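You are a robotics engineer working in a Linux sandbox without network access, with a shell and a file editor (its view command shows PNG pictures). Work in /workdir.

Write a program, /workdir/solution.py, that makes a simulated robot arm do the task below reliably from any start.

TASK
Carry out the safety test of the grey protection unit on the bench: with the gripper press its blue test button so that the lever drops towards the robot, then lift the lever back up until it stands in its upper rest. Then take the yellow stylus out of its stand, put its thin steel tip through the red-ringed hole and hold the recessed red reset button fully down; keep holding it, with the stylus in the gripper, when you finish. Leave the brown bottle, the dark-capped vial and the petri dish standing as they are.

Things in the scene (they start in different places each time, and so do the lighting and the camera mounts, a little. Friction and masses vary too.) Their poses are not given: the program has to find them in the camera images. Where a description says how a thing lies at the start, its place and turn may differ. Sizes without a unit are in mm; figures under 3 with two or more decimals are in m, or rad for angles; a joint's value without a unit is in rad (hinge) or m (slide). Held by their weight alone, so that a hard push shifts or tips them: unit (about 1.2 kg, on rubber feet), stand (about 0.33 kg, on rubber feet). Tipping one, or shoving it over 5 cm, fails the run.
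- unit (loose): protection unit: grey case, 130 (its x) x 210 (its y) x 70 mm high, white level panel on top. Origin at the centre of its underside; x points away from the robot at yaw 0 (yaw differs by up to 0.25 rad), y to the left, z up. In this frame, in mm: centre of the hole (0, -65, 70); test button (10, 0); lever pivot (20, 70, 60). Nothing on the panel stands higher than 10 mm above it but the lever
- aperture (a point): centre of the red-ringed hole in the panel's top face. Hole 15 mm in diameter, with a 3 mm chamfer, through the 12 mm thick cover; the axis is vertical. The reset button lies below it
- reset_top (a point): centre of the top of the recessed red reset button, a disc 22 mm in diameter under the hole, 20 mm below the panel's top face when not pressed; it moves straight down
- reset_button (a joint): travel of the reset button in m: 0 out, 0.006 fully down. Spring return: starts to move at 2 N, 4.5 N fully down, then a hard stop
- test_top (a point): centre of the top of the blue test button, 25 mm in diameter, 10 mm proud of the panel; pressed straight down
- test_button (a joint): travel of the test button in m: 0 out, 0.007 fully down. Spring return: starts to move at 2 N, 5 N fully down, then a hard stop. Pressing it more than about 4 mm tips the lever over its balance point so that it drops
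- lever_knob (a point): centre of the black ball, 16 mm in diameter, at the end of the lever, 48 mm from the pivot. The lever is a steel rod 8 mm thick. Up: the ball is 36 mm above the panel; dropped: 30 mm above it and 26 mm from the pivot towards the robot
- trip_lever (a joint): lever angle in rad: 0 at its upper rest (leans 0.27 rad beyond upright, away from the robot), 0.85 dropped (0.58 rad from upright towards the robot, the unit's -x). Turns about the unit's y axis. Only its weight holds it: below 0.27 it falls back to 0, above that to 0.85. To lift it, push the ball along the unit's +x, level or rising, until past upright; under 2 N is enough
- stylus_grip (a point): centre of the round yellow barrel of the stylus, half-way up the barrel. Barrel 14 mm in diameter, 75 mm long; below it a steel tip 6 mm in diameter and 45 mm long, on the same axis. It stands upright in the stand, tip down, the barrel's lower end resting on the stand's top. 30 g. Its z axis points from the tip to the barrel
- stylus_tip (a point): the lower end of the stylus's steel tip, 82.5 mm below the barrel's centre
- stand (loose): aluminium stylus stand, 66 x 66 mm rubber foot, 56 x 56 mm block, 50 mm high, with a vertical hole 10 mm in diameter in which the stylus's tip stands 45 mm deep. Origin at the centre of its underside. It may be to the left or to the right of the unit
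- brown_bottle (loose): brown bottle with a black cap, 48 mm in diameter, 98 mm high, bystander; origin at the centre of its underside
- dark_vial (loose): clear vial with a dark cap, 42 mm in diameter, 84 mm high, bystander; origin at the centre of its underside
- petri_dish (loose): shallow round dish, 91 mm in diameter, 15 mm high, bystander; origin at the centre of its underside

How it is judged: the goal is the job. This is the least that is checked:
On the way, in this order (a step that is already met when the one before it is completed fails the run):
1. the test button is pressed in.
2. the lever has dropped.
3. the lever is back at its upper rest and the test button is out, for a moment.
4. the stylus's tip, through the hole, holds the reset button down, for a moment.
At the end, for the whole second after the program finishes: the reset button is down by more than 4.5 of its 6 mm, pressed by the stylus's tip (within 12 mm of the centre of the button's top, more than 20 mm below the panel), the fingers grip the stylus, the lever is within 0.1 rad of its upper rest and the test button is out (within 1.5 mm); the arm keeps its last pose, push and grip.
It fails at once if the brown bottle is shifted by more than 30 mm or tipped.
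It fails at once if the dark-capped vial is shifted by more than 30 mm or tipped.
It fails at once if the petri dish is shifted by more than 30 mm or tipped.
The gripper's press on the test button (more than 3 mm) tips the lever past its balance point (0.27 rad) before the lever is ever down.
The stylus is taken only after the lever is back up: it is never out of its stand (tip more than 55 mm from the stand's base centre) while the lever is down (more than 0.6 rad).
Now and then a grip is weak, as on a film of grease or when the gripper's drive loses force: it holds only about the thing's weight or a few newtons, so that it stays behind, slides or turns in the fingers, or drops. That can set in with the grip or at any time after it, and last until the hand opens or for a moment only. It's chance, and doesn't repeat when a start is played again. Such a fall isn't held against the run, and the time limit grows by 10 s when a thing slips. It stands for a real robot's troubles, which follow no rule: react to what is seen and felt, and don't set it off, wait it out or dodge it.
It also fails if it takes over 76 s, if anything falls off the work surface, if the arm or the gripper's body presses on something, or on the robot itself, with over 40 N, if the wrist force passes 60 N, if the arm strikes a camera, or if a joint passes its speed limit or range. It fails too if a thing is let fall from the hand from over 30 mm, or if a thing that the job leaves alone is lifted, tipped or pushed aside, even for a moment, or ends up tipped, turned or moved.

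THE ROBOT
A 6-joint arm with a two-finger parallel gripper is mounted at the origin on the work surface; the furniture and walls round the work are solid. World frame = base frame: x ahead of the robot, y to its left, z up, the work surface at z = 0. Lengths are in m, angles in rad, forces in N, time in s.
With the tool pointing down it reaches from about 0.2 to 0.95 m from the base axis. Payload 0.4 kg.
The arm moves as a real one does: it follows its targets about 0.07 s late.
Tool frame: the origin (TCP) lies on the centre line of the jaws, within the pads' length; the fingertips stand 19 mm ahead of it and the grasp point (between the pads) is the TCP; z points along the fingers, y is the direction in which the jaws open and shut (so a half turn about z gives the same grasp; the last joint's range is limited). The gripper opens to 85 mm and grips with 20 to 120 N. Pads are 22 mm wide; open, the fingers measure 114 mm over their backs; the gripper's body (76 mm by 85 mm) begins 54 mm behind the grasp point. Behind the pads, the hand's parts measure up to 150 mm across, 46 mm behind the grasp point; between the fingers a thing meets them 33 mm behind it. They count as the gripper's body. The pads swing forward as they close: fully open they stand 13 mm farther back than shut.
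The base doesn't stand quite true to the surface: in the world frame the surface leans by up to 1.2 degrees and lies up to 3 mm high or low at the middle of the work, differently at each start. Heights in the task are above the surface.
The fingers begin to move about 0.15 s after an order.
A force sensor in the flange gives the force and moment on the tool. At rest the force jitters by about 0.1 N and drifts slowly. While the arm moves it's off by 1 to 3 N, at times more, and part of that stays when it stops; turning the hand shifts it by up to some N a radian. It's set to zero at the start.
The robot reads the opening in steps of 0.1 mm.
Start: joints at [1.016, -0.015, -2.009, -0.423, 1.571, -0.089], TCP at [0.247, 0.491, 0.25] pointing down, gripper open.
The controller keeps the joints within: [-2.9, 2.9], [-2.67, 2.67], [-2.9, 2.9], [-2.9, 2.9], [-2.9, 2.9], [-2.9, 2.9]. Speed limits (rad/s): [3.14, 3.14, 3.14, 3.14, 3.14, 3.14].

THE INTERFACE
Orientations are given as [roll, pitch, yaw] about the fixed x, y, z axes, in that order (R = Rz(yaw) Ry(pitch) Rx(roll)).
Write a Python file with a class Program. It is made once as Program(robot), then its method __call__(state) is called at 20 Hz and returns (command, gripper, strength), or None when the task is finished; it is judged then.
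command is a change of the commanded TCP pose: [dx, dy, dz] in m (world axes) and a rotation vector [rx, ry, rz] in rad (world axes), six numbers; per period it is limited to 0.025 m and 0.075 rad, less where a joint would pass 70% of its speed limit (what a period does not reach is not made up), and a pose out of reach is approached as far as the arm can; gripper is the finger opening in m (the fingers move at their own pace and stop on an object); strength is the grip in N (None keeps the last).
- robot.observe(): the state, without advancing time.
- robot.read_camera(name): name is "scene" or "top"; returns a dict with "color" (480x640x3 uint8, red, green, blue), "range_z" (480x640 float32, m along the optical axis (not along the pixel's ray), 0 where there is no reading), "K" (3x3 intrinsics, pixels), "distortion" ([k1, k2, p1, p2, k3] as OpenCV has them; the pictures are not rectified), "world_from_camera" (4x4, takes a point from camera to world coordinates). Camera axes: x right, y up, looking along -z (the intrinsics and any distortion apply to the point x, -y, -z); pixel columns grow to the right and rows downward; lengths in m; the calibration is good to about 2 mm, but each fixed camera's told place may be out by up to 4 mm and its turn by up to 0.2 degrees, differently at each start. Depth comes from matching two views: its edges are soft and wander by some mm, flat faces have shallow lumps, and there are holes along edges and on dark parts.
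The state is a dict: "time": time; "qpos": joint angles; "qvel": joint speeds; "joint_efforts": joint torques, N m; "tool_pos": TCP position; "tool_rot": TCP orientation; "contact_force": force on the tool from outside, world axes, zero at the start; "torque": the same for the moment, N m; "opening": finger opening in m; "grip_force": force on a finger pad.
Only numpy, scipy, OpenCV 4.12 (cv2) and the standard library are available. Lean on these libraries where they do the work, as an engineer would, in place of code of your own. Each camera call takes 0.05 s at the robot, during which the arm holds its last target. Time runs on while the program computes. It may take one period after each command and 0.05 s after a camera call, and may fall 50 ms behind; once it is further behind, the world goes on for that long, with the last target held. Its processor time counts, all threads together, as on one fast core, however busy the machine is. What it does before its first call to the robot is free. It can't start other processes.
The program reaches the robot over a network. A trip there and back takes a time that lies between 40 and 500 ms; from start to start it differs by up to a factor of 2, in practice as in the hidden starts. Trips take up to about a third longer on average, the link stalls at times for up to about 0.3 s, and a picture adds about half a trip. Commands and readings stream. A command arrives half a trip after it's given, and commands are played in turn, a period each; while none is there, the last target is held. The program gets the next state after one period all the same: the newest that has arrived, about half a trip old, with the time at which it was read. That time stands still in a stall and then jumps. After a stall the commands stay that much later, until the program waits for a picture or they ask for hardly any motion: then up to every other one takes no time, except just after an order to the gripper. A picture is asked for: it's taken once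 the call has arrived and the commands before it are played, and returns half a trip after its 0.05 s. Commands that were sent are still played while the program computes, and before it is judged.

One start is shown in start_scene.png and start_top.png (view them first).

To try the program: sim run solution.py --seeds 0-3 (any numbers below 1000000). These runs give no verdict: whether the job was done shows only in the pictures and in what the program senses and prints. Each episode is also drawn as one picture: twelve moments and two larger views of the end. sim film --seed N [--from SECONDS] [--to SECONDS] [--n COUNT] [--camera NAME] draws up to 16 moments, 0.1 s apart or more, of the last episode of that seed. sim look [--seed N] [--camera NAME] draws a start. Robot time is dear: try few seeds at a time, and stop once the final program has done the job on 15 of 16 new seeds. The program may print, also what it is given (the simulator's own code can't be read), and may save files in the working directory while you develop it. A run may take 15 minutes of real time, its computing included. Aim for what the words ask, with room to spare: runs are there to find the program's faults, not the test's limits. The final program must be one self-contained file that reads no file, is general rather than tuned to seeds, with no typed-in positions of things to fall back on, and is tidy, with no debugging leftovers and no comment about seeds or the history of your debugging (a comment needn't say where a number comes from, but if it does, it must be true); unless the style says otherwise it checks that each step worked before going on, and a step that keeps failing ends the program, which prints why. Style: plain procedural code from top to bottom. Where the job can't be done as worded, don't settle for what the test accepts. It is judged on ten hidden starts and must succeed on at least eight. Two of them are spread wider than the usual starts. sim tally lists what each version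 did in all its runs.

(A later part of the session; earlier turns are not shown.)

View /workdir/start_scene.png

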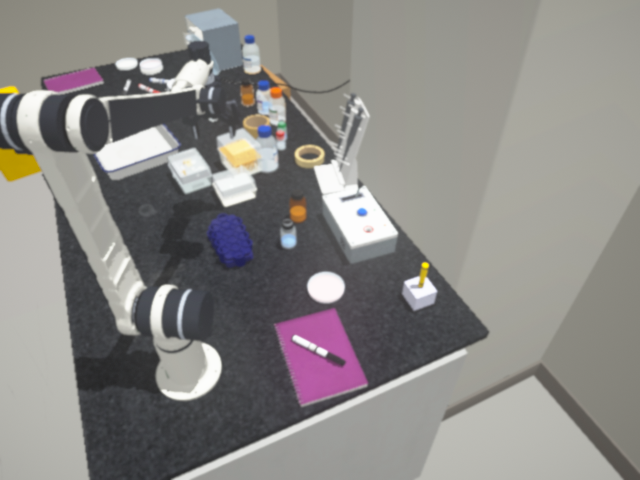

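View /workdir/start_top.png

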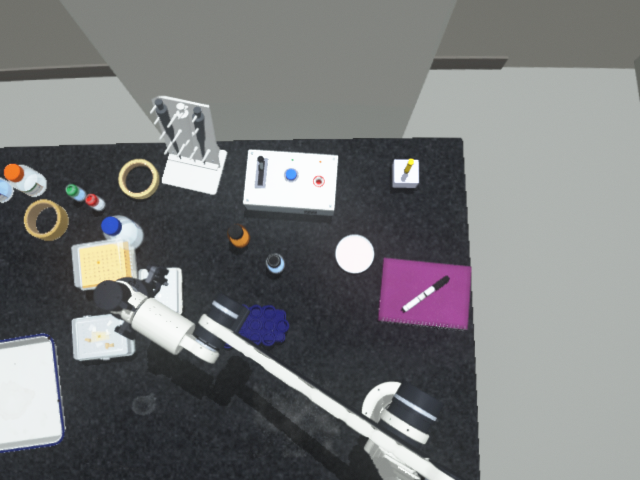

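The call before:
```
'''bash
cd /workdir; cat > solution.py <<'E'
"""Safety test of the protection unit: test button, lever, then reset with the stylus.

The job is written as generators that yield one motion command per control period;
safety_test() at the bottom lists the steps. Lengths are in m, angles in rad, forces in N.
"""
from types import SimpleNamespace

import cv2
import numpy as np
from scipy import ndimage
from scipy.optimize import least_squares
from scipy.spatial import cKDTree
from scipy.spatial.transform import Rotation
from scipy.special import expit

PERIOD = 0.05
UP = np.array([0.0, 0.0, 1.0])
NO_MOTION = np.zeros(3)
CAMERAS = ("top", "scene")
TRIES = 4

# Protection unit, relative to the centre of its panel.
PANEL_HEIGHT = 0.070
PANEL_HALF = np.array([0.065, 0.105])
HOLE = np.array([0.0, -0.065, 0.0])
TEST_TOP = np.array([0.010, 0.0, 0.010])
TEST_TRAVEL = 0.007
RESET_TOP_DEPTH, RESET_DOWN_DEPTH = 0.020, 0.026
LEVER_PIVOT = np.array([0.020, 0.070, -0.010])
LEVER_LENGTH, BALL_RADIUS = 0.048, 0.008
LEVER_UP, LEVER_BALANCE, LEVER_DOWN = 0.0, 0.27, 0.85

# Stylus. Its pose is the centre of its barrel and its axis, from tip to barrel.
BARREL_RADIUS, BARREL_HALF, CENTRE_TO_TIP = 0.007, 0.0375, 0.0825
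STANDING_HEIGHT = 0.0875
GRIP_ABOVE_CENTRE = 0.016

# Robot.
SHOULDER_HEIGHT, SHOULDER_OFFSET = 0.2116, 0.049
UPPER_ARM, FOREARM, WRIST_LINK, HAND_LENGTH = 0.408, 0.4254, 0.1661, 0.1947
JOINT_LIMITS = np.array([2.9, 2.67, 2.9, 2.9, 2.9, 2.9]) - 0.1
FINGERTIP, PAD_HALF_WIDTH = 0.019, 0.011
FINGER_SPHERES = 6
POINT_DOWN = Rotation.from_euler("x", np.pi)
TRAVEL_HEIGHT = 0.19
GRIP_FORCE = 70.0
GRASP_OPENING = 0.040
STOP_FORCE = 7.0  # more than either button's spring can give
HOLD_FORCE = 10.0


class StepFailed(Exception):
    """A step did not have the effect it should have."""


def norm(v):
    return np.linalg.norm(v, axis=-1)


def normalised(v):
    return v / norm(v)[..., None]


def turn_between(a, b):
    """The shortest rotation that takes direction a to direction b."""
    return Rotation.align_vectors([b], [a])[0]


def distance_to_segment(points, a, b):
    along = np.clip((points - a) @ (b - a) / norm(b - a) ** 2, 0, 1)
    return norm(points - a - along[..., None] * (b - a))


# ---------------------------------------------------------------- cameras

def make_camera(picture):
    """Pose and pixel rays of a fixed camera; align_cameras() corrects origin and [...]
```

View /workdir/a.png

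```text
data/c0_865.pkl [487.1  79.3  67. ] yaw 0.223 0.224 [(array([ 2.8, -1.7,  0.8]), np.float64(0.3)), (array([-2.6,  1.9,  0.2]), np.float64(-1.8))] [54  0] 21918
      fit [552.3 268.8  83.7] [0.02, -0.0, 1.0] 0.74
   grasp [-0.52, -0.01, 0.02] 0.024 t 0.46 0.08 0.02
data/c10_968.pkl [416.3 203.5  70.7] yaw -0.074 -0.074 [(array([ 1.1, -1.4,  0.2]), np.float64(-2.7)), (array([-1.4,  0.5, -0.1]), np.float64(6.1))] [42  0] 21789
      fit [573.7  14.9  83.9] [0.02, -0.01, 1.0] 0.6
      fit [572.4  14.1  94.9] [-0.02, -0.02, 1.0] 0.73
   grasp [-0.52, 0.02, -0.01] 0.033 t 0.43 0.14 0.02
data/c11_971.pkl [513.  242.3  65.9] yaw -0.236 -0.235 [(array([ 0.2, -2. , -0. ]), np.float64(0.7)), (array([-0.2,  2. ,  1.8]), np.float64(0.0))] [40  0] 22406
      fit [447.9   9.5  84.7] [-0.0, 0.01, 1.0] 0.58
      fit [446.7   9.   97.1] [-0.03, 0.01, 1.0] 0.72
   grasp [-1.57, 0.03, -0.01] 0.031 t 0.42 0.12 0.05
data/c1_864.pkl [522.4  80.8  72.4] yaw -0.244 -0.245 [(array([-1.5,  0.5, -0.5]), np.float64(-3.0)), (array([ 1.2, -1.3, -0.4]), np.float64(5.5))] [46  0] 20109
      fit [424.9 311.2  93.4] [0.0, -0.01, 1.0] 0.67
      fit [424.3 310.3  98.3] [-0.05, -0.05, 1.0] 0.73
   grasp [-0.26, 0.06, -0.03] 0.032 t 0.41 0.16 0.02
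data/c2_908.pkl [503.  231.6  70.4] yaw -0.005 -0.009 [(array([-0.5,  0.7, -0.1]), np.float64(2.2)), (array([ 0.6, -0.3,  0.1]), np.float64(-2.7))] [54  0] 21513
      fit [571.9 -48.   88.1] [-0.02, -0.0, 1.0] 0.65
      fit [571.4 -48.2  93.4] [-0.07, -0.0, 1.0] 0.7
   grasp [-0.78, 0.05, -0.04] 0.027 t 0.41 0.12 0.03
data/c3_904.pkl [523.6  82.3  69.8] yaw -0.045 -0.043 [(array([-2.5,  1.6, -0.8]), np.float64(-0.6)), (array([ 2.7, -1.3,  0.4]), np.float64(-2.1))] [50  0] 22302
      fit [533.2 333.3  91.6] [-0.0, -0.02, 1.0] 0.55
      fit [533.2 333.5  92.3] [-0.06, -0.06, 1.0] 0.57
      fit [533.1 333.3  91.6] [-0.0, -0.02, 1.0] 0.55
      fit [533.2 333.5  92.3] [-0.06, -0.06, 1.0] 0.57
   grasp [-0.26, 0.02, 0.25] 0.022 t 0.41 0.20 0.03
data/c4_906.pkl [479.9 253.   69.6] yaw -0.109 -0.107 [(array([0.7, 0.4, 0.2]), np.float64(-2.7)), (array([-0.6, -0.3, -0.6]), np.float64(0.2))] [41  0] 21957
      fit [ 456.3 -123.1   80.2] [0.0, -0.02, 1.0] 0.61
      fit [ 455.7 -123.8   86.6] [-0.02, -0.02, 1.0] 0.67
      fit [316.9 588.   93.7] [0.0, -0.02, 1.0] 0.12
      fit [345.2 597.2  75.4] [-0.15, -0.3, 0.94] 0.15
      fit [ 456.4 -123.1   80.1] [0.0, -0.02, 1.0] 0.61
      fit [ 455.7 -123.8   86.6] [-0.02, -0.02, 1.0] 0.67
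      fit [298.1 612.4  94.4] [0.0, -0.02, 1.0] 0.19
      fit [302.1 609.7  87.4] [-0.48, 0.7, 0.53] 0.4
   grasp [-0.52, 0.02, -0.01] 0.027 t 0.42 0.33 0.02
data/c5_905.pkl [517.8  83.6  72.2] yaw -0.213 -0.207 [(array([ 0.5, -0.3,  0.2]), np.float64(-2.0)), (array([-0.8, -0.4, -0.7]), np.float64(5.0))] [47  0] 21676
      fit [394.6 395.   90.7] [0.01, 0.0, 1.0] 0.63
      fit [394.9 395.6 100.4] [-0.15, -0.24, 0.96] 0.52
      fit [394.6 395.   90.7] [0.01, 0.0, 1.0] 0.63
      fit [393.3 393.5 100.7] [-0.14, -0.23, 0.96] 0.53
   grasp [-0.26, -0.01, 0.01] 0.025 t 0.41 0.20 0.02
data/c6_936.pkl [536.8 201.7  72.5] yaw 0.045 0.043 [(array([-0.1,  0.8,  0. ]), np.float64(0.1)), (array([ 0. , -0.9, -0.8]), np.float64(0.7))] [44  0] 21407
      fit [ 424.7 -117.3   90.5] [0.01, -0.0, 1.0] 0.62
      fit [ 424.4 -117.8   95.4] [-0.01, 0.0, 1.0] 0.65
      fit [ 424.7 -117.3   90.5] [0.01, -0.0, 1.0] 0.62
      fit [ 424.4 -117.8   95.4] [-0.01, 0.0, 1.0] 0.65
   grasp [-0.52, -0.0, 0.26] 0.022 t 0.41 0.23 0.03
data/c7_945.pkl [556.7 199.2  70. ] yaw 0.135 0.139 [(array([-2.8,  1.5, -0.9]), np.float64(-4.1)), (array([ 3. , -1.7,  0.2]), np.float64(1.8))] [46  0] 22210
      fit [506.1 -14.2  89.2] [0.01, 0.01, 1.0] 0.63
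      fit [505.9 -14.5  92.2] [-0.02, 0.01, 1.0] 0.66
      fit [506.1 -14.2  89.2] [0.01, 0.01, 1.0] 0.63
      fit [505.9 -14.5  92.2] [-0.02, 0.01, 1.0] 0.66
   grasp [-0.52, -0.01, 0.01] 0.023 t 0.43 0.22 0.02
data/c8_942.pkl [527.3  47.6  70.8] yaw -0.221 -0.219 [(array([ 1.9, -0.1,  0.6]), np.float64(-0.1)), (array([-1.9,  0.2, -1. ]), np.float64(-0.5))] [50  0] 20785
      fit [518.  289.3  88. ] [0.01, 0.0, 1.0] 0.64
      fit [518.  289.3  88.9] [-0.04, -0.02, 1.0] 0.66
      fit [518.  289.3  87.9] [0.01, 0.0, 1.0] 0.64
      fit [518.  289.3  88.8] [-0.04, -0.02, 1.0] 0.66
   grasp [-0.52, -0.01, 0.01] 0.023 t 0.40 0.21 0.02
data/c9_939.pkl [453.7  52.1  68.3] yaw 0.193 0.191 [(array([-1.4,  0.5, -0.4]), np.float64(-3.0)), (array([ 1.6, -0.6,  0.4]), np.float64(0.2))] [48  0] 21728
      fit [400.5 362.4  91. ] [-0.01, -0.02, 1.0] 0.62
      fit [401.8 364.2  96. ] [-0.12, -0.16, 0.98] 0.61
      fit [400.6 362.4  91. ] [-0.01, -0.02, 1.0] 0.62
      fit [399.7 361.   95.2] [-0.06, -0.06, 1.0] 0.66
   grasp [-0.26, 0.02, -0.0] 0.024 t 0.41 0.26 0.02
[-0. -0. -0.  0. -0. -0.]
```

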